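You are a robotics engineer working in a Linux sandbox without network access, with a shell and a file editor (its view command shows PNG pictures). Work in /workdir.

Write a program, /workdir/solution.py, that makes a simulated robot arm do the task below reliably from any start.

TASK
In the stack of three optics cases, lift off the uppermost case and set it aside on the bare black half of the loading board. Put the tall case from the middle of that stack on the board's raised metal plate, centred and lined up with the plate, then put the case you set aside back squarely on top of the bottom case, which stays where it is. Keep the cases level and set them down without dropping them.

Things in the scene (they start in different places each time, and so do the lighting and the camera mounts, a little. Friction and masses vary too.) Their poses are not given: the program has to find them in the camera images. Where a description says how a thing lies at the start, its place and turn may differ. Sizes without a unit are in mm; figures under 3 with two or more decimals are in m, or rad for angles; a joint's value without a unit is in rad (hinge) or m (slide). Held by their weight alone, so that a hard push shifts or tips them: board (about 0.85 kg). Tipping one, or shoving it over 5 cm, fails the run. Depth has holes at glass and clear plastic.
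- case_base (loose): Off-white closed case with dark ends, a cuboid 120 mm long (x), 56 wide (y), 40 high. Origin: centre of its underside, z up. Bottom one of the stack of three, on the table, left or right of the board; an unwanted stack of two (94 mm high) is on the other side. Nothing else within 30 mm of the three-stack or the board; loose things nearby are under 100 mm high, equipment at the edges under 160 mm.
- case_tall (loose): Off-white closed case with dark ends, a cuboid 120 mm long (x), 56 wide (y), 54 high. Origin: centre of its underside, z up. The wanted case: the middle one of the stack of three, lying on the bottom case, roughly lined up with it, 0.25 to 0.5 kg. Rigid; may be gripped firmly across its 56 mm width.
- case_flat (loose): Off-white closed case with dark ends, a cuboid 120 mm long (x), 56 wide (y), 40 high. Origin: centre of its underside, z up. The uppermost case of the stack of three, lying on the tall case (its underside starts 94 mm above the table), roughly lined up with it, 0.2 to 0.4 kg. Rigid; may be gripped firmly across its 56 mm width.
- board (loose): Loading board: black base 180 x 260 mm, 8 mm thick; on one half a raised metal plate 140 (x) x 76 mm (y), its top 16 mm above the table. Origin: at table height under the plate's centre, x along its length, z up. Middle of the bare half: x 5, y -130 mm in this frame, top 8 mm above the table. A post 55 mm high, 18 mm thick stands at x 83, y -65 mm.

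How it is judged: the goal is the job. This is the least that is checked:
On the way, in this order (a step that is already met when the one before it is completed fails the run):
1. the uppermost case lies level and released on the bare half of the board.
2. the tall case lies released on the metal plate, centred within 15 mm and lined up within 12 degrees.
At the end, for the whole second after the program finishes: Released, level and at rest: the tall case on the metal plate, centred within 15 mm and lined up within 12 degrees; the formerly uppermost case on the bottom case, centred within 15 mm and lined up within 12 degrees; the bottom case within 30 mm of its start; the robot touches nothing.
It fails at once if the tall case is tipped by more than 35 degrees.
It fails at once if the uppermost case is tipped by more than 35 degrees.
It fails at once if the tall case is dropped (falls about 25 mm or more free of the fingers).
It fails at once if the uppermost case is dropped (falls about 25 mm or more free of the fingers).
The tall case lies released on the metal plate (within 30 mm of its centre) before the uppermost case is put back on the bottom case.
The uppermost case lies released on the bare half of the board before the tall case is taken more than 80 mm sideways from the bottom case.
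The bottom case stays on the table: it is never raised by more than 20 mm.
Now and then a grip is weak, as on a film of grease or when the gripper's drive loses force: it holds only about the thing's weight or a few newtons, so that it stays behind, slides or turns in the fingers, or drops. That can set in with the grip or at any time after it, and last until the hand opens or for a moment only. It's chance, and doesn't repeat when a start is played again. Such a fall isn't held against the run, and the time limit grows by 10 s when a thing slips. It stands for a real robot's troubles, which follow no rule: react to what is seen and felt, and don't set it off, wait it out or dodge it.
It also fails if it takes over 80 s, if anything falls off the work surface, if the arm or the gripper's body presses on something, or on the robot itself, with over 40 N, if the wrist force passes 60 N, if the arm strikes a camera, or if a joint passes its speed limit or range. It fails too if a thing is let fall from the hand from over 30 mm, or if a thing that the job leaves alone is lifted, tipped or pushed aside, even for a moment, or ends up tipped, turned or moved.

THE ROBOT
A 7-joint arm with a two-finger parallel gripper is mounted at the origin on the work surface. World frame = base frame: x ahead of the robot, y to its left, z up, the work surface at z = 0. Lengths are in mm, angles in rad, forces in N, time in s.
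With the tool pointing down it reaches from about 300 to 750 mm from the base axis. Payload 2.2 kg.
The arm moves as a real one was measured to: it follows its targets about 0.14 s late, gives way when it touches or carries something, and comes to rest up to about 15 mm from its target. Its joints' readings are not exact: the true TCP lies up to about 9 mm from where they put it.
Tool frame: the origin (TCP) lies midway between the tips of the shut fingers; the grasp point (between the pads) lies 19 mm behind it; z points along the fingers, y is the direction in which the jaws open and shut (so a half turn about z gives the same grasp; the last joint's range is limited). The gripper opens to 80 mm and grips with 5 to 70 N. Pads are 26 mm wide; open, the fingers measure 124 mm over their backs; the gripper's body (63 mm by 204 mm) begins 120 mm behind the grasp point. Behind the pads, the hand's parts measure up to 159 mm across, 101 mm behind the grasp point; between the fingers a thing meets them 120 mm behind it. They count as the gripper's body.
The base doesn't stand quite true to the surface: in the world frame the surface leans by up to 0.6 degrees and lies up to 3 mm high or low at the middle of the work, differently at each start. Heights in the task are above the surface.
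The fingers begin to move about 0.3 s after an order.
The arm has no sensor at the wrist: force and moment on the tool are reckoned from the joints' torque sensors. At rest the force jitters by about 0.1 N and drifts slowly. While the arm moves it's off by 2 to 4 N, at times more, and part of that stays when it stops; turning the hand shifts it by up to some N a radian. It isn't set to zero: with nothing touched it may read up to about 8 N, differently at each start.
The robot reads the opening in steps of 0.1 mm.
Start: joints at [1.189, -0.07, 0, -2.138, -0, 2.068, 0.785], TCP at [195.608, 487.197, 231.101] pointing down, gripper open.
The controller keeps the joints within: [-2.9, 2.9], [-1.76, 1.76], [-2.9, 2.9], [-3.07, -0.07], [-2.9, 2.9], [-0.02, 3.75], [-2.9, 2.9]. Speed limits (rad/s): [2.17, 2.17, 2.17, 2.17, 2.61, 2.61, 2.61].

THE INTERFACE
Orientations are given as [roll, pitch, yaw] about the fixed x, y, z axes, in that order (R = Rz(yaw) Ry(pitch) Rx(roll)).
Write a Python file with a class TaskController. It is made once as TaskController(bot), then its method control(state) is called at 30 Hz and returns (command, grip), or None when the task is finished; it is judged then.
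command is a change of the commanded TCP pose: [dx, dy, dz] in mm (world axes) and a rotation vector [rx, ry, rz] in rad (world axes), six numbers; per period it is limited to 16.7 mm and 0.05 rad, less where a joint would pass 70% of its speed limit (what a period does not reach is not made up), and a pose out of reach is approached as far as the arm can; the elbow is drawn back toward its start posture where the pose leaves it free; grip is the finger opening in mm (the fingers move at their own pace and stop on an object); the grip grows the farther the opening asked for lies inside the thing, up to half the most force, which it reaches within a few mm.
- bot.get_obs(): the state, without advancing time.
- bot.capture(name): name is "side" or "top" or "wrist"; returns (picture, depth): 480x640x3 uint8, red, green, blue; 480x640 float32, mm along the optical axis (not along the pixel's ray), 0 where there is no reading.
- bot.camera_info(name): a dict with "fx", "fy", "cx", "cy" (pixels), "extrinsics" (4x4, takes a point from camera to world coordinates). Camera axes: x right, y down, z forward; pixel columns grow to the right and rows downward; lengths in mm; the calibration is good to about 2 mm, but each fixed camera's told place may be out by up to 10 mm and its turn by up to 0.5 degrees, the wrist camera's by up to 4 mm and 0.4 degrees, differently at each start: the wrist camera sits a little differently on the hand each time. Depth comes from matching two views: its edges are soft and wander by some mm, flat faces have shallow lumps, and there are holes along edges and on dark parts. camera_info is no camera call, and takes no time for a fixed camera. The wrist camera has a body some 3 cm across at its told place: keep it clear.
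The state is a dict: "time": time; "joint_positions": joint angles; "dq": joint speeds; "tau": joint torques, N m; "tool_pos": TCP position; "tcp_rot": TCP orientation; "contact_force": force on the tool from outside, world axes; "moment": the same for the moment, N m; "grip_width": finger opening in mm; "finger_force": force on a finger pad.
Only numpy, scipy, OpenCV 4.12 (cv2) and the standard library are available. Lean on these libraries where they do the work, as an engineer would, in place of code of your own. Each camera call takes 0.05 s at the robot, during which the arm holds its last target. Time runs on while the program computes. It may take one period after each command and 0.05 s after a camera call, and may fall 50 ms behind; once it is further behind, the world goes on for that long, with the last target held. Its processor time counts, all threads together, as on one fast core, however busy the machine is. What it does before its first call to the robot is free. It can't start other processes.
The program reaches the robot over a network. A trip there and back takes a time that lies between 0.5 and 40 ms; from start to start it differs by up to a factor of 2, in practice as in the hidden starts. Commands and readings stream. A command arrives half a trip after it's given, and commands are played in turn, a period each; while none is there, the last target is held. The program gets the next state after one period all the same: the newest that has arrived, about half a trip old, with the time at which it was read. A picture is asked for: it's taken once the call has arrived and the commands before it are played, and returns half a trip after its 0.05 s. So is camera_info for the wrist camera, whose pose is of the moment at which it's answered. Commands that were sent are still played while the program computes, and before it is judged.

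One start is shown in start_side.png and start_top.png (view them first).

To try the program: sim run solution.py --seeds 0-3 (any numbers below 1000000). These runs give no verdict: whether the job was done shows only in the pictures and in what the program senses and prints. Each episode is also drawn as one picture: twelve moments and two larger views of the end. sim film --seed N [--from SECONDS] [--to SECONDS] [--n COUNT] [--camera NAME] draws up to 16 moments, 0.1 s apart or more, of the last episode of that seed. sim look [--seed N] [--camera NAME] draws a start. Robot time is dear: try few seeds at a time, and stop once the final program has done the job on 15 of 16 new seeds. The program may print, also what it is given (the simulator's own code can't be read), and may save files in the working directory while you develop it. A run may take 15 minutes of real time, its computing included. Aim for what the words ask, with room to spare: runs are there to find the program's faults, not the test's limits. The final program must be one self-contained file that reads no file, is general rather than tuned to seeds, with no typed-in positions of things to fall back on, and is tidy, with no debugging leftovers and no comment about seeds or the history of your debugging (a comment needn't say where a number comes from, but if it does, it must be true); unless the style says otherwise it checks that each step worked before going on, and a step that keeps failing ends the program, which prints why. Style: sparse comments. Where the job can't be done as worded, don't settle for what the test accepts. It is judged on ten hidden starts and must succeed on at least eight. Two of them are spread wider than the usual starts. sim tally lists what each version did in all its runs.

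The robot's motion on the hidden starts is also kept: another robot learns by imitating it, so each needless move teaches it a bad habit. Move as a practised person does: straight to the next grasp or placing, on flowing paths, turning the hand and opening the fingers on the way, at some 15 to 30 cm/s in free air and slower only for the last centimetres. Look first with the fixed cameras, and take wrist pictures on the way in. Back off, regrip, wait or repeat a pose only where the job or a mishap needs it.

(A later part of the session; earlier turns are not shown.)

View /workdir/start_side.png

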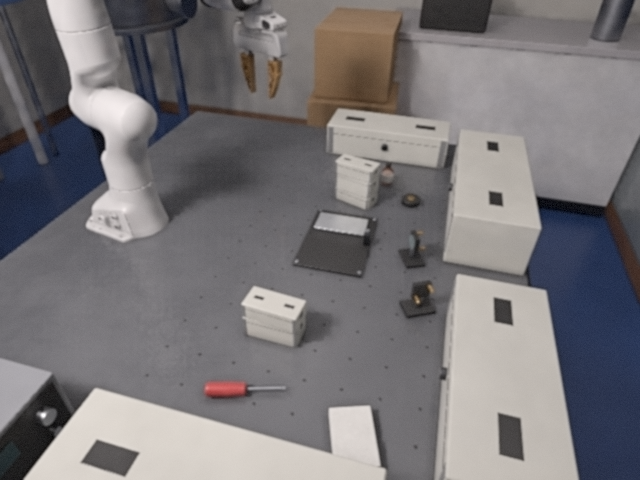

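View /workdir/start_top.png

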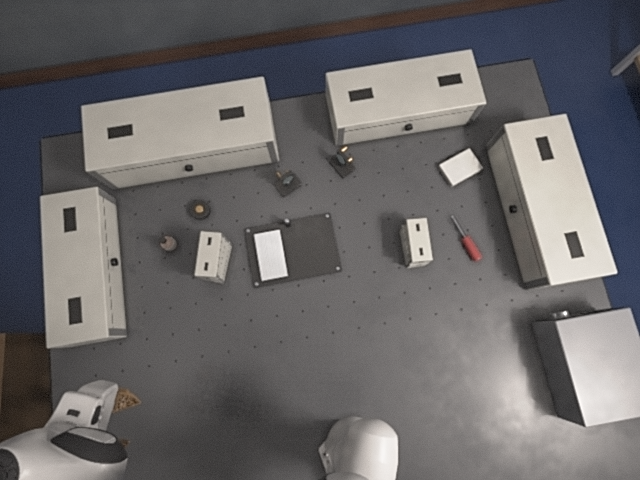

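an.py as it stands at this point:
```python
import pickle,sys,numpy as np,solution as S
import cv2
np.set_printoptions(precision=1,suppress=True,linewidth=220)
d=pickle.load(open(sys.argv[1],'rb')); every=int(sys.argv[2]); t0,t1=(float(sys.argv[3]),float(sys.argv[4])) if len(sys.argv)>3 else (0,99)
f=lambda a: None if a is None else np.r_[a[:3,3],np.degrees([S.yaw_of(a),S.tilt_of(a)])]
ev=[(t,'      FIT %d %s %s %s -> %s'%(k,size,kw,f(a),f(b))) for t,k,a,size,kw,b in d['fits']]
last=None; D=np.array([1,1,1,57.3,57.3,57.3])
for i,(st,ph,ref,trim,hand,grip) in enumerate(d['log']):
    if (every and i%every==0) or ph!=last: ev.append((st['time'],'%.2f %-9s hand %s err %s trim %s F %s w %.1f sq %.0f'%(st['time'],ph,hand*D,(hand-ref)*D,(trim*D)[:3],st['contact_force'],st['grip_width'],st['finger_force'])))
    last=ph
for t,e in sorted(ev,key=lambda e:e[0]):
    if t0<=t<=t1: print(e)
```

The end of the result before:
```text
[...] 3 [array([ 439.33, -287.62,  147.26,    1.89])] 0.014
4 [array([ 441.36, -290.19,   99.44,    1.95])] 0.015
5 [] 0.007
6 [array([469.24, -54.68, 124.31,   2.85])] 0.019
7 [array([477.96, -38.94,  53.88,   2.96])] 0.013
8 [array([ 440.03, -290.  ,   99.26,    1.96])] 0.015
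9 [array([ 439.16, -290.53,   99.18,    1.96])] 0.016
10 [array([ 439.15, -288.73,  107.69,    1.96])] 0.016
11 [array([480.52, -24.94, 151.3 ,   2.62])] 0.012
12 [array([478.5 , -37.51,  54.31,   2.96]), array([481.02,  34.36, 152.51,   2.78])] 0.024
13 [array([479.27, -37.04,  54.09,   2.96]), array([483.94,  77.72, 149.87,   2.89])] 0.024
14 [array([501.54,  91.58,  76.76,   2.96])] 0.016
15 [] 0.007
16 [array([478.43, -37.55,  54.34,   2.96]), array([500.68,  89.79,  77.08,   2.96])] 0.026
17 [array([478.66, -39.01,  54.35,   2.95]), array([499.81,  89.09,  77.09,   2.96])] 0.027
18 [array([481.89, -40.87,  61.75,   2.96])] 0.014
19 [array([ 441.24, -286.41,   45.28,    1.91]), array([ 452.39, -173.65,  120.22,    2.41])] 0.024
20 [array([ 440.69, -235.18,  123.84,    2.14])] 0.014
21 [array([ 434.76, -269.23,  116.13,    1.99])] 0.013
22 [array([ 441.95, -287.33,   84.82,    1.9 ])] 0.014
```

```bash
cd /workdir; cat > sm.py <<'E'
import pickle,sys,numpy as np,solution as S,cv2
np.set_printoptions(precision=1,suppress=True,linewidth=220)
rows=[]
for fn in sys.argv[1:]:
    d=pickle.load(open(fn,'rb')); L=d['log']
    t=np.array([l[0]['time'] for l in L]); H=np.array([l[4] for l in L]); ph=[l[1] for l in L]; q=np.array([l[0]['joint_positions'] for l in L])
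    t,i=np.unique(t,return_index=True); H=H[i]; ph=[ph[k] for k in i]; w=np.array([L[k][0]['grip_width'] for k in i])
    v=np.linalg.norm(np.gradient(H[:,:3],t,axis=0),axis=1)
    fits=[(a,b,sz) for a,k,_,sz,kw,b in d['fits'] if b is not None and sz==(120,56) and k>0 and 'noise' not in kw]
    out=[]
    for k in range(1,len(t)):
        if ph[k]!=ph[k-1] and (ph[k]=='grasp' or ph[k-1]=='open_fingers'):
            g=ph[k]=='grasp'
            c=[b for a,b,_ in fits if a<=t[k]+(0 if g else .05)][-1]
            loc=S.apply(np.linalg.inv(c),H[:,:3]); m=(abs(t-t[k])<1.5)&(loc[:,2]<2)&((t<=t[k]+.3) if g else (t>=t[k]))
            if m.any(): out.append(('G' if g else 'R')+'%.1f'%abs(loc[m,1]).max())
    nf=[(round(a,1),sz[0],list(kw)[0]) for a,k,_,sz,kw,b in d['fits'] if b is None]
    print(fn,'T %.1f vmax %.0f q7 %.2f'%(t[-1],v.max(),abs(q[:,6]).max()),*out,'nofit',nf)
    im=np.full((200,1800,3),255,np.uint8); sc=1800/max(27,t[-1])
    for y,c in((v/2,(0,0,255)),(H[:,2]*.8,(255,0,0)),(w,(0,160,0))): cv2.polylines(im,[np.c_[t*sc,199-y].astype(np.int32)],False,c)
    rows.append(im)
cv2.imwrite('a.png',np.vstack(rows))
E
cat > go.sh <<'E'
cat solution.py dev_tail.py $2 > dev.py; sim run dev.py --seeds $1 | tee out.txt | grep -v drawn; python3 sm.py $(grep -o 'data/r_.*pkl' out.txt)
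E
bash go.sh 1-4
```

View /workdir/a.png

```text
seed 1: ran (25.02 s, 0.12 s of it while the program computed)
  peaks (forces smoothed over 0.04 s; joint_speed as a share of its limit): {'wrist_N': 4.89, 'joint_speed': 0.44}
  printed:
    Done: the tall case is on the plate and the flat case on the bottom case.
    data/r_572_-260.pkl
    tall case [ 0.6  1.5 53.6] -0.1
    flat case [ 0.3  0.5 39.3] -0.1
seed 2: ran (23.46 s, 0.15 s of it while the program computed)
  peaks (forces smoothed over 0.04 s; joint_speed as a share of its limit): {'wrist_N': 5.34, 'joint_speed': 0.31}
  printed:
    Done: the tall case is on the plate and the flat case on the bottom case.
    data/r_530_-304.pkl
    tall case [ 0.5  0.3 54.1] -0.2
    flat case [ 0.1  0.1 39. ] -0.1
seed 3: ran (23.75 s, 0.12 s of it while the program computed)
  peaks (forces smoothed over 0.04 s; joint_speed as a share of its limit): {'wrist_N': 5.06, 'joint_speed': 0.44}
  printed:
    Done: the tall case is on the plate and the flat case on the bottom case.
    data/r_532_-324.pkl
    tall case [-0.1  0.6 54.1] 0.2
    flat case [ 1.2  0.3 39.1] 0.1
seed 4: ran (23.69 s, 0.12 s of it while the program computed)
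  peaks (forces smoothed over 0.04 s; joint_speed as a share of its limit): {'wrist_N': 6.61, 'joint_speed': 0.35}
  printed:
    Done: the tall case is on the plate and the flat case on the bottom case.
    data/r_557_-243.pkl
    tall case [-0.8  1.2 54. ] 0.1
    flat case [ 1.3 -0.  39. ] 0.1
4 run
data/r_572_-260.pkl T 23.7 vmax 624 q7 1.02 G1.7 R3.6 G2.4 R4.5 G127.7 R6.8 nofit [(14.9, 140, 'slack'), (21.0, 120, 'slack'), (21.4, 120, 'slack'), (21.6, 120, 'slack')]
data/r_530_-304.pkl T 22.2 vmax 593 q7 1.12 G0.8 R2.0 G1.2 R0.5 G132.3 R4.5 nofit [(14.0, 140, 'slack'), (20.1, 120, 'slack')]
data/r_532_-324.pkl T 22.4 vmax 576 q7 0.79 G0.6 R3.1 G2.1 R3.0 G130.0 R1.9 nofit [(13.9, 140, 'slack'), (19.7, 120, 'slack'), (19.9, 120, 'slack')]
data/r_557_-243.pkl T 22.4 vmax 565 q7 1.06 G1.2 R2.9 G1.7 R1.6 G130.1 R0.3 nofit [(13.9, 140, 'slack'), (19.5, 120, 'slack'), (19.8, 120, 'slack')]
```

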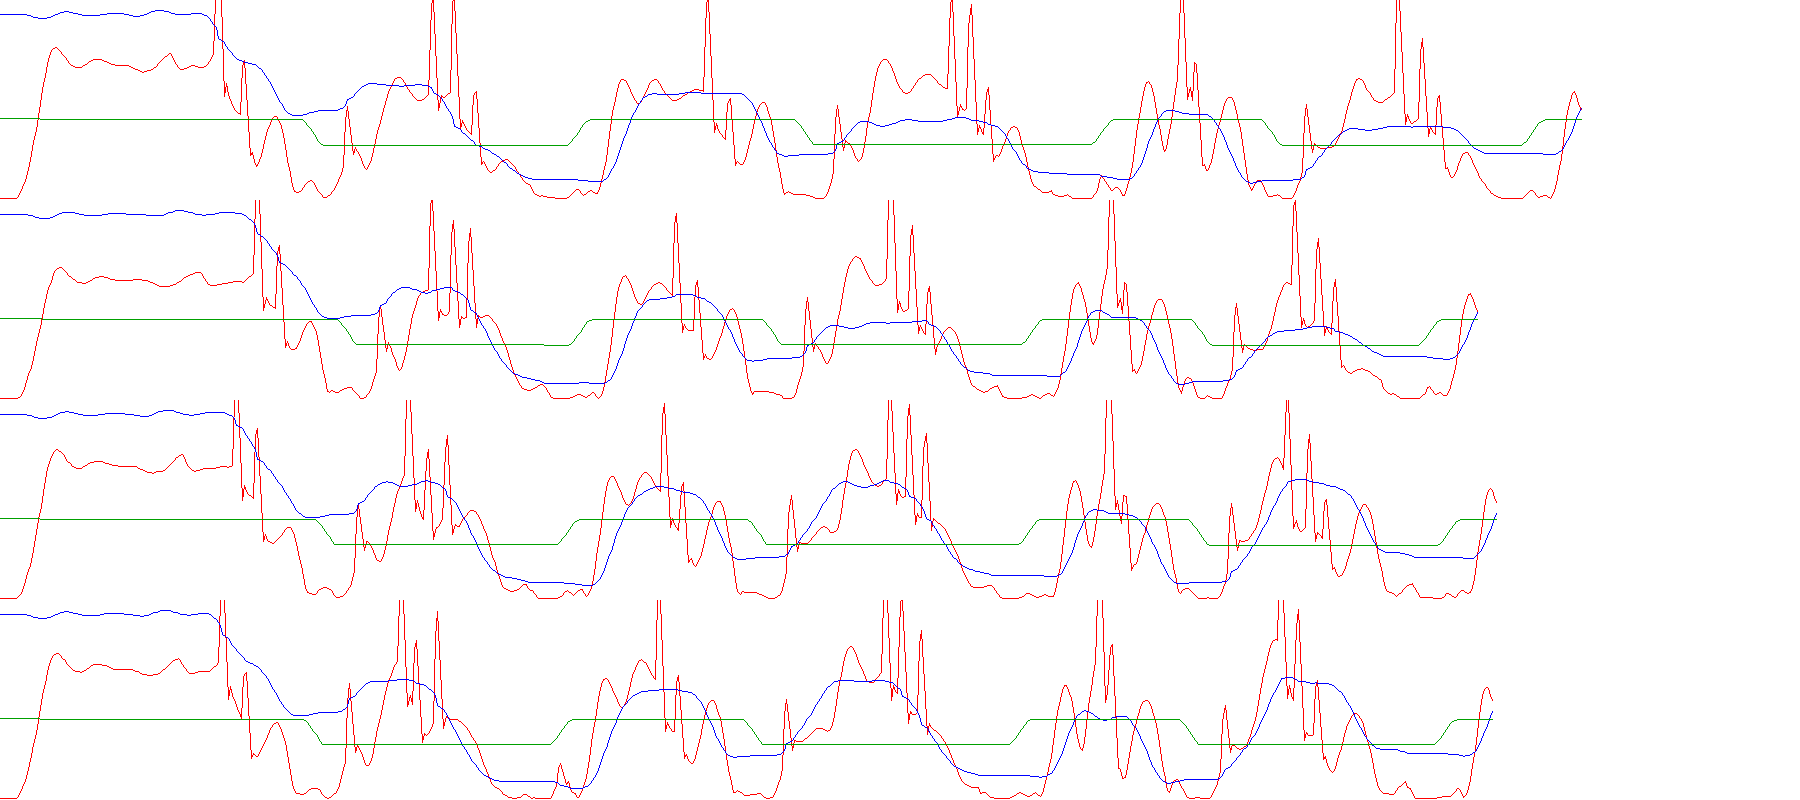

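```bash
cd /workdir; sed -i "s/H=np.array(\[l\[4\] for l in L\])/H=np.array([l[0]['tool_pos'] for l in L])/; s/m=(abs(t-t\[k\])<1.5)/m=(abs(t-t[k])<1.0)/" sm.py; python3 sm.py $(grep -o 'data/r_.*pkl' out.txt); python3 an.py data/r_557_-243.pkl 1 7.3 8.9| cut -c1-180;  python3 an.py data/r_572_-260.pkl 2 15.1 17.2| cut -c1-180; python3 an.py data/r_572_-260.pkl 2 21.3 25| cut -c1-180
```

View /workdir/a.png

```text
data/r_572_-260.pkl T 23.7 vmax 302 q7 1.02 G1.7 R3.6 G2.4 R4.5 G2.3 R6.8 nofit [(14.9, 140, 'slack'), (21.0, 120, 'slack'), (21.4, 120, 'slack'), (21.6, 120, 'slack')]
data/r_530_-304.pkl T 22.2 vmax 284 q7 1.12 G0.8 R2.0 G1.2 R0.7 G0.9 R4.5 nofit [(14.0, 140, 'slack'), (20.1, 120, 'slack')]
data/r_532_-324.pkl T 22.4 vmax 299 q7 0.79 G0.6 R3.1 G2.1 R3.0 G0.6 R1.9 nofit [(13.9, 140, 'slack'), (19.7, 120, 'slack'), (19.9, 120, 'slack')]
data/r_557_-243.pkl T 22.4 vmax 319 q7 1.06 G1.2 R2.9 G1.7 R1.6 G2.4 R0.3 nofit [(13.9, 140, 'slack'), (19.5, 120, 'slack'), (19.8, 120, 'slack')]
7.33 lower     hand [652.6 -61.6  26.9  -0.3  -0.3  -9.3] err [-2.5  1.1  3.8 -0.3  0.3  0.3] trim [ 6.9 -1.8  7.4] F [-0.1  6.5 -4.1] w 54.1 sq 35
7.36 lower     hand [652.8 -61.5  25.6  -0.2  -0.4  -9.3] err [-2.2  1.3  3.6 -0.2  0.2  0.3] trim [ 7.1 -1.9  7.4] F [-0.1  6.5 -4.2] w 54.1 sq 35
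7.39 lower     hand [653.1 -61.4  24.5  -0.2  -0.4  -9.3] err [-2.   1.3  3.8 -0.2  0.2  0.3] trim [ 7.2 -2.   7.4] F [-0.6  6.6 -4. ] w 54.1 sq 35
7.42 lower     hand [653.3 -61.5  23.7  -0.2  -0.4  -9.3] err [-1.7  1.2  4.1 -0.2  0.2  0.2] trim [ 7.4 -2.2  7.4] F [-1.8  5.9 -4.3] w 54.1 sq 35
7.46 lower     hand [653.5 -61.7  23.1  -0.2  -0.4  -9.3] err [-1.5  1.   4.6 -0.2  0.2  0.2] trim [ 7.5 -2.2  7.4] F [-1.5  5.4 -4.8] w 54.1 sq 35
7.49 lower     hand [653.7 -62.   22.5  -0.1  -0.5  -9.4] err [-1.4  0.8  5.2 -0.1  0.1  0.2] trim [ 7.6 -2.3  7.4] F [-2.1  5.4 -5.1] w 54.1 sq 35
7.53 lower     hand [653.8 -62.3  21.9  -0.1  -0.5  -9.4] err [-1.2  0.4  5.8 -0.1  0.1  0.1] trim [ 7.7 -2.3  7.4] F [-2.4  5.7 -4.4] w 54.1 sq 35
7.56 lower     hand [654.  -62.6  21.7  -0.1  -0.5  -9.4] err [-1.   0.2  6.8 -0.1  0.1  0.1] trim [ 7.8 -2.4  7.4] F [-2.8  6.2 -1.4] w 54.1 sq 35
7.59 lower     hand [654.3 -62.7  21.7  -0.   -0.6  -9.5] err [-0.8  0.1  8.  -0.   0.   0.1] trim [ 7.9 -2.4  7.4] F [-2.4  5.7 -3.9] w 54.1 sq 35
7.62 lower     hand [654.4 -62.8  21.7   0.   -0.6  -9.5] err [-0.7 -0.   9.1  0.  -0.   0. ] trim [ 7.9 -2.4  7.4] F [-2.   5.5 -2.7] w 54.1 sq 35
7.66 lower     hand [654.5 -62.8  21.7   0.   -0.6  -9.5] err [-0.6 -0.1 10.2  0.  -0.   0. ] trim [ 8.  -2.4  7.4] F [-2.6  5.5 -2.1] w 54.1 sq 35
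7.69 lower     hand [654.5 -62.8  21.6   0.1  -0.6  -9.5] err [-0.5 -0.  11.3  0.1 -0.   0. ] trim [ 8.  -2.4  7.4] F [-2.9  5.1 -1.8] w 54.1 sq 35
7.72 lower     hand [654.6 -62.8  21.6   0.1  -0.6  -9.5] err [-0.5 -0.  12.5  0.1 -0.   0. ] trim [ 8.  -2.4  7.4] F [-2.7  5.4 -1.2] w 54.1 sq 35
7.76 lower     hand [654.7 -62.8  21.6   0.1  -0.6  -9.5] err [-0.4 -0.  13.6  0.1 -0.  -0. ] trim [ 8.  -2.4  7.4] F [-2.3  5.6 -0.7] w 54.1 sq 35
7.79 lower     hand [654.8 -62.8  21.6   0.1  -0.7  -9.5] err [-0.3 -0.  14.8  0.1 -0.1 -0. ] trim [ 8.  -2.4  7.4] F [-2.3  5.6 -0.4] w 54.1 sq 35
7.83 lower     hand [654.9 -62.7  21.5   0.2  -0.7  -9.6] err [-0.2  0.  15.9  0.2 -0.1 -0. ] trim [ 8.  -2.4  7.4] F [-1.9  5.3  0.5] w 54.1 sq 35
7.86 lower     hand [655.  -62.7  21.5   0.2  -0.7  -9.6] err [-0.   0.1 17.1  0.2 -0.1 -0. ] trim [ 8.  -2.4  7.4] F [-1.8  5.9  1.4] w 54.1 sq 35
7.89 open_fingers hand [655.4 -62.7  21.5   0.2  -0.8  -9.6] err [ 0.3  0.1 17.   0.2 -0.2 -0. ] trim [ 4.8 -1.4  7.4] F [-1.6  5.9  1.7] w 54.1 sq 35
      FIT 7 (120, 56) {'slack': 45, 'tilting': True} [652.2 -62.6  50.2  -9.5   0.3] -> [651.9 -62.5  50.3  -9.4   0.5]
7.97 open_fingers hand [655.5 -62.6  21.5   0.2  -0.8  -9.6] err [ 0.5  0.1 17.   0.2 -0.2 -0. ] trim [ 4.8 -1.4  7.4] F [-2.4  6.5  2.8] w 54.1 sq 35
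8.01 open_fingers hand [655.6 -62.6  21.5   0.2  -0.8  -9.6] err [ 0.5  0.1 17.   0.2 -0.2 -0. ] trim [ 4.8 -1.4  7.4] F [-2.   6.8  2.7] w 54.1 sq 35
8.04 open_fingers hand [655.7 -62.6  21.5   0.2  -0.8  -9.6] err [ 0.6  0.2 17.   0.2 -0.2 -0. ] trim [ 4.8 -1.4  7.4] F [-2.   6.8  2.4] w 54.1 sq 35
8.07 open_fingers hand [655.7 -62.6  21.5   0.2  -0.8  -9.6] err [ 0.6  0.2 17.   0.2 -0.2 -0. ] trim [ 4.8 -1.4  7.4] F [-2.1  6.6  2.6] w 54.1 sq 35
8.11 open_fingers hand [655.7 -62.6  21.5   0.2  -0.8  -9.6] err [ 0.7  0.2 17.   0.2 -0.2 -0. ] trim [ 4.8 -1.4  7.4] F [-2.3  6.5  2.6] w 54.1 sq 35
8.14 open_fingers hand [655.8 -62.6  21.5   0.2  -0.8  -9.6] err [ 0.7  0.2 17.   0.2 -0.2 -0. ] trim [ 4.8 -1.4  7.4] F [-2.2  6.5  2.7] w 54.1 sq 35
8.18 open_fingers hand [655.8 -62.6  21.5   0.2  -0.8  -9.6] err [ 0.7  0.2 17.   0.2 -0.2 -0. ] trim [ 4.8 -1.4  7.4] F [-2.2  6.6  3. ] w 54.1 sq 35
8.21 open_fingers hand [655.8 -62.6  21.4   0.2  -0.8  -9.6] err [ 0.7  0.2 17.   0.2 -0.2 -0. ] trim [ 4.8 -1.4  7.4] F [-2.1  6.9  3.3] w 54.1 sq 35
8.24 open_fingers hand [655.8 -62.6  21.4   0.2  -0.8  -9.6] err [ 0.7  0.2 17.   0.2 -0.2 -0. ] trim [ 4.8 -1.4  7.4] F [-2.   7.1  3.4] w 54.1 sq 35
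8.28 open_fingers hand [655.9 -62.6  21.4   0.2  -0.8  -9.6] err [ 0.8  0.2 17.   0.2 -0.2 -0. ] trim [ 4.8 -1.4  7.4] F [-2.1  7.   3.3] w 55.6 sq 9
8.31 open_fingers hand [656.  -62.5  21.3   0.2  -0.9  -9.6] err [ 0.9  0.3 16.8  0.2 -0.3 -0. ] trim [ 4.8 -1.4  7.4] F [-0.9  7.  -0.7] w 57.7 sq 0
8.34 open_fingers hand [656.2 -62.2  20.7   0.3  -0.9  -9.6] err [ 1.2  0.5 16.2  0.3 -0.3 -0. ] trim [ 4.8 -1.4  7.4] F [-1.   7.  -0.6] w 60.4 sq 0
8.38 open_fingers hand [656.4 -62.   19.8   0.3  -0.9  -9.6] err [ 1.4  0.8 15.3  0.3 -0.3 -0. ] trim [ 4.8 -1.4  7.4] F [ 0.1  6.2 -1. ] w 63.4 sq 0
8.41 reach     hand [656.4 -61.4  16.7   0.3  -0.9  -9.6] err [ 1.4  1.4 11.5  0.3 -0.3 -0. ] trim [ 4.7 -1.5  6.4] F [-0.2  6.6 -0.9] w 66.7 sq 0
      FIT 8 (120, 56) {'slack': 20, 'tilting': True} [653.1 -61.6  47.3  -9.5   0.4] -> [653.  -62.4  50.3  -9.4   0.3]
8.49 reach     hand [656.3 -61.2  15.5   0.3  -0.9  -9.6] err [ 1.3  1.6  8.9  0.3 -0.3 -0. ] trim [ 4.6 -1.7  5.5] F [-1.3  6.4 -0.7] w 74.8 sq 0
8.53 reach     hand [656.2 -61.1  14.3   0.3  -0.9  -9.6] err [ 1.1  1.7  5.5  0.3 -0.3 -0. ] trim [ 4.5 -1.8  4.7] F [-1.   5.7 -1. ] w 77.5 sq 0
8.56 reach     hand [656.1 -61.   13.2   0.3  -0.9  -9.6] err [ 1.   1.8  1.5  0.3 -0.3 -0. ] trim [ 4.4 -1.9  4. ] F [-0.4  6.5  4.6] w 78.7 sq 4
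8.59 reach     hand [656.3 -60.6  13.    0.3  -0.9  -9.6] err [ 1.2  2.2 -2.3  0.3 -0.3 -0. ] trim [ 4.3 -2.1  3.3] F [-2.7  5.6  7.2] w 79.4 sq 5
8.62 reach     hand [656.6 -60.4  13.3   0.2  -0.9  -9.6] err [ 1.6  2.4 -6.3  0.2 -0.3 -0. ] trim [ 4.2 -2.3  2.6] F [-3.1  5.   5.1] w 79.7 sq 3
8.66 reach     hand [656.8 -60.3  13.4   0.2  -1.   -9.6] err [  1.7   2.5 -11.3   0.2  -0.4  -0. ] trim [ 4.  -2.5  2. ] F [-2.5  4.4  3.9] w 79.8 sq 2
8.69 reach     hand [656.8 -60.3  13.5   0.2  -1.   -9.6] err [  1.7   2.5 -16.9   0.2  -0.4  -0.1] trim [ 3.9 -2.7  1.6] F [-2.3  4.8  3.2] w 79.9 sq 2
8.72 reach     hand [656.8 -60.3  13.7   0.1  -0.9  -9.6] err [  1.8   2.4 -22.3   0.1  -0.3  -0.1] trim [ 3.7 -2.9  1.6] F [-2.1  4.5  1.3] w 80.0 sq 1
8.76 reach     hand [657.  -60.5  14.2   0.1  -0.9  -9.6] err [  1.9   2.3 -27.5   0.1  -0.3  -0. ] trim [ 3.6 -3.1  1.6] F [-1.4  3.7 -2.1] w 80.0 sq 0
8.79 reach     hand [657.3 -60.9  15.2   0.1  -1.   -9.5] err [  2.3   1.8 -32.2   0.1  -0.4  -0. ] trim [ 3.4 -3.3  1.6] F [-1.9  4.7 -1.8] w 80.0 sq 0
8.82 reach     hand [657.7 -61.5  16.9   0.   -0.9  -9.5] err [  2.6   1.2 -36.2   0.   -0.3   0. ] trim [ 3.2 -3.4  1.6] F [-2.3  2.6 -2.9] w 80.0 sq 0
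8.86 reach     hand [658.  -62.2  19.4   0.   -0.9  -9.5] err [  3.    0.6 -39.3   0.   -0.3   0. ] trim [ 2.9 -3.4  1.6] F [-1.8  4.6 -2.6] w 80.0 sq 0
8.89 reach     hand [658.4 -62.8  23.   -0.   -0.8  -9.5] err [  3.3  -0.1 -41.3  -0.   -0.2   0. ] trim [ 2.6 -3.4  1.6] F [ 0.2  6.  -1.2] w 80.0 sq 0
15.11 lower     hand [616.9 162.6  76.2   0.6  -0.3  11. ] err [-7.4 -0.4 25.3  0.6  0.5  0.7] trim [ 1.6 -0.4  9.5] F [-6.3 -4.7 -0.9] w 54.3 sq 35
15.18 lower     hand [617.8 163.2  67.2   0.6  -0.3  10.8] err [-6.5  0.1 21.5  0.6  0.5  0.5] trim [ 2.7 -0.6  9.5] F [-4.  -1.8 -4.4] w 54.3 sq 35
15.24 lower     hand [618.9 162.8  57.5   0.5  -0.4  10.6] err [-5.5 -0.4 15.6  0.5  0.4  0.3] trim [ 3.7 -0.6  9.5] F [-4.9 -0.9 -5.6] w 54.3 sq 35
15.31 lower     hand [619.6 162.   48.5   0.4  -0.3  10.5] err [-4.7 -1.2  9.1  0.4  0.5  0.2] trim [ 4.5 -0.5  9.5] F [-6.  -2.4 -5.4] w 54.3 sq 35
15.38 lower     hand [620.1 161.4  41.4   0.3  -0.3  10.4] err [-4.2 -1.9  4.3  0.3  0.5  0.2] trim [ 5.2 -0.2  9.5] F [-5.3 -2.9 -4.5] w 54.3 sq 35
15.44 lower     hand [620.7 161.3  36.8   0.3  -0.3  10.4] err [-3.6 -1.9  2.   0.3  0.5  0.1] trim [5.8 0.1 9.5] F [-4.1 -2.4 -4.2] w 54.3 sq 35
15.51 lower     hand [621.5 161.9  34.5   0.3  -0.3  10.4] err [-2.8 -1.4  2.1  0.3  0.5  0.1] trim [6.3 0.3 9.5] F [-5.  -3.5 -5.3] w 54.3 sq 35
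15.57 lower     hand [622.3 162.8  33.6   0.3  -0.5  10.4] err [-2.  -0.4  3.6  0.3  0.3  0.1] trim [6.7 0.4 9.5] F [-6.1 -3.1 -5.3] w 54.3 sq 35
15.64 lower     hand [622.8 163.7  33.2   0.3  -0.6  10.4] err [-1.5  0.4  5.5  0.3  0.2  0.1] trim [6.7 0.4 9.5] F [-6.8 -3.4 -5.3] w 54.3 sq 35
15.71 lower     hand [623.1 164.3  32.7   0.2  -0.7  10.4] err [-1.3  1.   7.3  0.2  0.1  0.1] trim [6.7 0.4 9.5] F [-6.6 -2.7 -4.4] w 54.3 sq 35
15.78 lower     hand [623.3 164.6  31.8   0.2  -0.7  10.4] err [-1.1  1.3  8.7  0.2  0.1  0.1] trim [6.7 0.4 9.5] F [-6.9 -1.8 -4.8] w 54.3 sq 35
15.84 lower     hand [623.7 164.8  31.4   0.2  -0.8  10.4] err [-0.7  1.5 10.6  0.2  0.   0.1] trim [6.7 0.4 9.5] F [-7.7 -2.3 -2.1] w 54.3 sq 35
15.91 lower     hand [624.  164.7  31.3   0.2  -0.9  10.4] err [-0.3  1.5 12.9  0.2 -0.1  0.1] trim [6.7 0.4 9.5] F [-8.8 -1.6 -0.9] w 54.3 sq 35
15.97 lower     hand [624.3 164.7  31.3   0.1  -0.9  10.4] err [-0.1  1.5 15.2  0.1 -0.1  0.1] trim [6.7 0.4 9.5] F [-9.3 -2.3  0.9] w 54.3 sq 35
16.01 open_fingers hand [624.6 164.7  31.2   0.1  -1.   10.4] err [ 0.3  1.5 15.1  0.1 -0.2  0.1] trim [4.  0.3 9.5] F [-9.4 -2.7  2.1] w 54.3 sq 35
      FIT 15 (120, 56) {'slack': 45, 'tilting': True} [623.3 166.8  73.   10.5   0.2] -> [623.3 166.9  73.   10.4   0.2]
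16.09 open_fingers hand [624.8 164.8  31.2   0.1  -1.   10.4] err [ 0.4  1.5 15.1  0.1 -0.2  0.1] trim [4.  0.3 9.5] F [-9.3 -3.3  3. ] w 54.3 sq 35
16.16 open_fingers hand [624.9 164.8  31.2   0.1  -1.   10.4] err [ 0.5  1.5 15.1  0.1 -0.2  0.1] trim [4.  0.3 9.5] F [-9.2 -3.4  2.6] w 54.3 sq 35
16.23 open_fingers hand [624.9 164.8  31.2   0.1  -1.   10.4] err [ 0.5  1.5 15.1  0.1 -0.2  0.1] trim [4.  0.3 9.5] F [-9.4 -3.3  2.8] w 54.3 sq 35
16.29 open_fingers hand [624.9 164.8  31.2   0.1  -1.   10.4] err [ 0.5  1.5 15.1  0.1 -0.2  0.1] trim [4.  0.3 9.5] F [-9.4 -3.1  2.7] w 54.3 sq 35
16.36 open_fingers hand [624.9 164.8  31.2   0.   -1.   10.4] err [ 0.5  1.5 15.1  0.  -0.2  0.1] trim [4.  0.3 9.5] F [-9.4 -3.2  2.7] w 54.3 sq 35
16.43 open_fingers hand [625.1 164.9  31.1   0.   -1.1  10.4] err [ 0.7  1.6 15.   0.  -0.3  0.1] trim [4.  0.3 9.5] F [-7.3 -3.8  0.7] w 57.8 sq 0
16.49 open_fingers hand [625.8 164.9  30.2   0.   -1.2  10.4] err [ 1.5  1.7 14.1  0.  -0.4  0.1] trim [4.  0.3 9.5] F [-6.9 -2.3 -0.3] w 63.6 sq 0
16.52 reach     hand [626.2 164.7  28.4   0.   -1.2  10.4] err [ 1.8  1.4 11.6  0.  -0.4  0.1] trim [3.9 0.1 8.5] F [-6.8 -1.6  0.1] w 66.8 sq 0
      FIT 16 (120, 56) {'slack': 20, 'tilting': True} [624.7 167.1  71.3  10.4   0.5] -> [623.7 167.   72.9  10.3   0.1]
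      FIT 17 (120, 56) {'noise': 6} [ 571.8 -262.6   44.2   70.4    0. ] -> [ 572.  -260.5   43.9   72.4    0. ]
16.67 reach     hand [626.1 164.5  26.7   0.   -1.2  10.3] err [ 1.8  1.2  8.4  0.  -0.4  0.1] trim [3.7 0.  7.6] F [-7.5 -1.6  1. ] w 78.6 sq 0
16.73 reach     hand [625.7 164.2  25.5   0.   -1.1  10.3] err [ 1.4  0.9  2.2  0.  -0.3  0.1] trim [ 3.5 -0.1  6.1] F [-6.8 -2.2  1. ] w 79.7 sq 0
16.80 reach     hand [625.2 163.8  24.2  -0.   -1.   10.3] err [ 0.8  0.5 -7.1 -0.  -0.2  0. ] trim [ 3.3 -0.2  4.9] F [-6.4 -3.1  0.2] w 79.9 sq 0
16.87 reach     hand [625.1 163.5  23.8  -0.   -1.   10.3] err [  0.7   0.2 -18.2  -0.   -0.2   0. ] trim [ 3.2 -0.3  4.1] F [-6.1 -1.7 -0.3] w 80.0 sq 0
16.93 reach     hand [625.9 163.6  24.7  -0.   -1.1  10.3] err [  1.6   0.3 -28.6  -0.   -0.3   0. ] trim [ 3.  -0.3  4.1] F [-6.8 -1.9 -1.1] w 80.0 sq 0
17.00 reach     hand [626.8 163.7  28.2  -0.   -1.1  10.3] err [  2.5   0.4 -36.4  -0.   -0.3   0. ] trim [ 2.6 -0.4  4.1] F [-6.7 -2.3 -2.7] w 80.0 sq 0
17.07 reach     hand [627.6 163.8  35.7  -0.1  -1.   10.3] err [  3.3   0.5 -40.2  -0.1  -0.2   0. ] trim [ 2.1 -0.5  4.1] F [-5.4 -1.7 -2.9] w 80.0 sq 0
17.13 reach     hand [628.5 163.7  47.5  -0.1  -0.9  10.3] err [  4.1   0.4 -39.4  -0.1  -0.1  -0. ] trim [ 1.4 -0.5  4.1] F [-6.2 -0.7 -0.8] w 80.0 sq 0
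17.20 reach     hand [629.1 163.6  62.2  -0.2  -0.9  10.2] err [  4.6   1.  -33.4  -0.2  -0.1  -0. ] trim [ 0.7 -0.6  4.1] F [-6.  -1.4 -1.9] w 80.0 sq 0
21.34 carry     hand [ 584.6 -213.3   90.     0.7   -0.2   62.8] err [ 3.8 22.2 -0.9  0.7  0.  -4.8] trim [ 0.   0.2 12. ] F [-0.7 -1.8 -4.1] w 53.9 sq 35
      FIT 22 (120, 56) {'slack': 45, 'tilting': True} [ 584.6 -206.4  117.2   61.1    0.5] -> [ 584.5 -206.4  117.1   61.     0.5]
      FIT 22 (120, 56) {'slack': 20, 'tilting': np.False_} [ 572.  -260.5   44.2   72.4    0. ] -> None
21.46 carry     hand [ 580.9 -223.1   90.     0.7   -0.3   64.4] err [ 2.2 20.7  1.4  0.7  0.  -4.9] trim [ 0.   0.1 12.1] F [-1.2 -0.5 -3.1] w 53.9 sq 35
21.52 carry     hand [ 577.7 -231.5   90.     0.7   -0.3   66.1] err [ 0.6 18.9  5.   0.7 -0.  -4.6] trim [ 0.   0.1 12.3] F [ 2.1 -1.8 -3.6] w 53.9 sq 35
21.59 carry     hand [ 572.8 -243.9   90.     0.6   -0.3   69. ] err [-3.2 10.9  8.   0.6 -0.  -2.7] trim [ 0.   0.1 12.2] F [ 1.3 -2.6 -4.8] w 53.9 sq 35
      FIT 23 (120, 56) {'slack': 45, 'tilting': True} [ 571.9 -240.5  117.1   67.9    0.4] -> [ 571.9 -240.4  117.3   67.7    0.8]
      FIT 23 (120, 56) {'slack': 20, 'tilting': np.False_} [ 572.  -260.5   44.2   72.4    0. ] -> None
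21.71 lower     hand [ 570.9 -248.9   89.8    0.5   -0.4   69.9] err [-4.5  8.3 10.3  0.5 -0.  -2.2] trim [ 0.   0.1 11.9] F [-1.2 -0.9 -4.5] w 53.9 sq 35
21.77 lower     hand [ 569.9 -251.9   88.7    0.5   -0.4   70.7] err [-5.3  6.2 14.5  0.5 -0.  -1.7] trim [ 0.   0.1 10.8] F [ 3.2 -0.9 -3.3] w 53.9 sq 35
21.84 lower     hand [ 569.8 -253.6   86.2    0.4   -0.4   71.3] err [-5.3  5.  16.7  0.4 -0.  -1.2] trim [ 1.  -0.2 10. ] F [ 0.5  0.3 -1.9] w 53.9 sq 35
21.91 lower     hand [ 570.4 -254.3   81.7    0.4   -0.4   71.7] err [-4.7  4.5 15.4  0.4 -0.  -0.8] trim [ 1.9 -0.8  9.2] F [-0.8 -1.6 -3.4] w 53.9 sq 35
21.98 lower     hand [ 571.1 -254.4   75.8    0.4   -0.4   72. ] err [-3.9  4.5 11.9  0.4 -0.  -0.6] trim [ 2.6 -1.4  9.2] F [-0.7 -2.4 -6.5] w 53.9 sq 35
22.04 lower     hand [ 571.6 -254.4   69.7    0.4   -0.4   72.2] err [-3.4  4.6  8.1  0.4 -0.  -0.4] trim [ 3.2 -2.1  9.2] F [ 1.  -1.1 -3.8] w 53.9 sq 35
22.11 lower     hand [ 571.9 -254.5   64.4    0.5   -0.4   72.3] err [-3.1  4.4  5.1  0.5 -0.  -0.2] trim [ 3.7 -2.9  9.2] F [ 0.  -1.2 -3.8] w 53.9 sq 35
22.18 lower     hand [ 572.2 -255.2   60.5    0.5   -0.4   72.3] err [-2.8  3.8  3.5  0.5 -0.  -0.2] trim [ 4.2 -3.5  9.2] F [ 0.1 -0.5 -4.9] w 53.9 sq 35
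22.24 lower     hand [ 572.6 -256.2   57.9    0.4   -0.4   72.4] err [-2.4  2.8  3.3  0.4  0.  -0.2] trim [ 4.4 -3.8  9.2] F [ 1.5 -1.7 -3. ] w 53.9 sq 35
22.31 lower     hand [ 573.2 -257.2   56.5    0.3   -0.4   72.4] err [-1.8  1.7  4.2  0.3  0.  -0.2] trim [ 4.4 -3.8  9.2] F [-1.  -0.2  2.5] w 53.9 sq 35
22.38 lower     hand [ 574.  -258.1   56.5    0.2   -0.4   72.4] err [-1.1  0.9  6.6  0.2  0.1 -0.2] trim [ 4.4 -3.8  9.2] F [ 0.5 -0.6 -1.9] w 53.9 sq 35
22.44 lower     hand [ 574.3 -258.6   56.4    0.1   -0.3   72.4] err [-0.7  0.4  8.8  0.1  0.1 -0.2] trim [ 4.4 -3.8  9.2] F [-0.6 -0.5  0.5] w 53.9 sq 35
22.48 open_fingers hand [ 574.4 -258.7   56.3    0.    -0.3   72.4] err [-0.6  0.3  8.7  0.   0.1 -0.2] trim [ 2.7 -2.3  9.2] F [-0.3 -0.5  0.2] w 53.9 sq 35
      FIT 24 (120, 56) {'slack': 45, 'tilting': True} [ 571.5 -260.1   83.6   72.2    0.2] -> [ 571.4 -260.2   83.5   72.2    0.6]
22.56 open_fingers hand [ 574.4 -258.7   56.3    0.    -0.3   72.4] err [-0.6  0.3  8.7  0.   0.1 -0.2] trim [ 2.7 -2.3  9.2] F [-0.8 -0.6  1.1] w 53.9 sq 35
22.62 open_fingers hand [ 574.5 -258.6   56.4    0.    -0.3   72.4] err [-0.5  0.4  8.8  0.   0.1 -0.2] trim [ 2.7 -2.3  9.2] F [-1.1 -1.   0.7] w 53.9 sq 35
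22.69 open_fingers hand [ 574.5 -258.6   56.4    0.    -0.3   72.4] err [-0.5  0.4  8.7  0.   0.1 -0.2] trim [ 2.7 -2.3  9.2] F [-0.8 -0.9  0.5] w 53.9 sq 35
22.76 open_fingers hand [ 574.5 -258.6   56.4    0.    -0.3   72.4] err [-0.5  0.4  8.8  0.   0.1 -0.2] trim [ 2.7 -2.3  9.2] F [-0.7 -0.9  0.4] w 53.9 sq 35
22.82 open_fingers hand [ 574.5 -258.6   56.4    0.    -0.3   72.4] err [-0.5  0.4  8.8  0.   0.1 -0.2] trim [ 2.7 -2.3  9.2] F [-0.6 -0.9  0.4] w 53.9 sq 35
22.89 open_fingers hand [ 574.8 -258.6   56.3   -0.    -0.3   72.4] err [-0.2  0.4  8.7 -0.   0.1 -0.2] trim [ 2.7 -2.3  9.2] F [ 0.1 -0.1  0.3] w 57.4 sq 0
22.96 open_fingers hand [ 575.6 -258.5   56.4   -0.1   -0.3   72.4] err [ 0.6  0.5  8.8 -0.1  0.1 -0.1] trim [ 2.7 -2.3  9.2] F [0.3 0.3 0.7] w 63.2 sq 0
22.99 withdraw  hand [ 576.3 -258.2   56.4   -0.2   -0.3   72.4] err [ 1.3  0.8  8.1 -0.2  0.1 -0.1] trim [ 2.6 -2.3  8.5] F [-0.6 -0.3  0.5] w 66.4 sq 0
      FIT 25 (120, 56) {'slack': 20, 'tilting': True} [ 572.8 -259.9   83.6   72.3    0.7] -> [ 571.6 -260.    83.5   72.3    0.7]
23.08 withdraw  hand [ 576.4 -258.1   56.4   -0.3   -0.4   72.5] err [ 1.4  0.9  6.6 -0.3  0.1 -0.1] trim [ 2.4 -2.4  7.8] F [-0.8  1.4  1.2] w 75.4 sq 0
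23.15 withdraw  hand [ 576.4 -258.    56.1   -0.2   -0.4   72.5] err [ 1.3  1.   1.3 -0.2  0.1 -0.1] trim [ 2.2 -2.6  6.3] F [-0.6  0.5  0.7] w 78.9 sq 0
23.22 withdraw  hand [ 576.2 -257.9   55.7   -0.2   -0.4   72.5] err [ 1.2  1.1 -7.1 -0.2  0.  -0.1] trim [ 2.  -2.8  5.1] F [ 0.9 -0.   0. ] w 79.7 sq 0
23.28 withdraw  hand [ 576.2 -258.    55.7   -0.2   -0.4   72.5] err [  1.2   1.  -17.8  -0.2   0.1  -0.1] trim [ 1.8 -2.9  4.2] F [0.5 0.3 0.5] w 79.9 sq 0
23.35 withdraw  hand [ 576.7 -258.4   56.6   -0.2   -0.4   72.4] err [  1.7   0.6 -28.3  -0.2   0.1  -0.1] trim [ 1.6 -3.   4.2] F [ 0.2 -0.6 -0.8] w 80.0 sq 0
23.42 withdraw  hand [ 577.2 -258.8   60.    -0.1   -0.4   72.4] err [  2.2   0.2 -36.1  -0.1   0.   -0.1] trim [ 1.2 -3.1  4.2] F [ 1.4 -0.7 -2.3] w 80.0 sq 0
23.48 withdraw  hand [ 577.8 -259.2   67.6    0.    -0.4   72.4] err [  2.8  -0.2 -38.5   0.   -0.   -0.1] trim [ 0.8 -3.1  4.2] F [-0.8 -1.3 -1.7] w 80.0 sq 0
23.55 withdraw  hand [ 578.7 -259.7   79.2    0.1   -0.5   72.4] err [  3.6  -0.7 -34.3   0.1  -0.   -0.1] trim [ 0.2 -3.   4.2] F [ 0.3 -1.2 -2.3] w 80.0 sq 0
23.62 withdraw  hand [ 579.4 -260.1   93.3   -0.    -0.5   72.4] err [  4.4  -1.1 -24.8  -0.   -0.1  -0.1] trim [-0.5 -2.8  4.2] F [ 0.7 -1.8 -1.3] w 80.0 sq 0
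23.68 withdraw  hand [ 579.5 -260.1  107.1   -0.2   -0.5   72.4] err [  4.5  -1.1 -12.8  -0.2  -0.1  -0.1] trim [-1.2 -2.6  4.2] F [ 2.6 -1.4 -1. ] w 80.0 sq 0
23.72           hand [ 579.2 -260.   113.1   -0.3   -0.5   72.4] err [ 4.2 -1.  -6.8 -0.3 -0.1 -0.1] trim [-1.2 -2.6  4.2] F [-0.7 -1.6  0.9] w 80.0 sq 0
```

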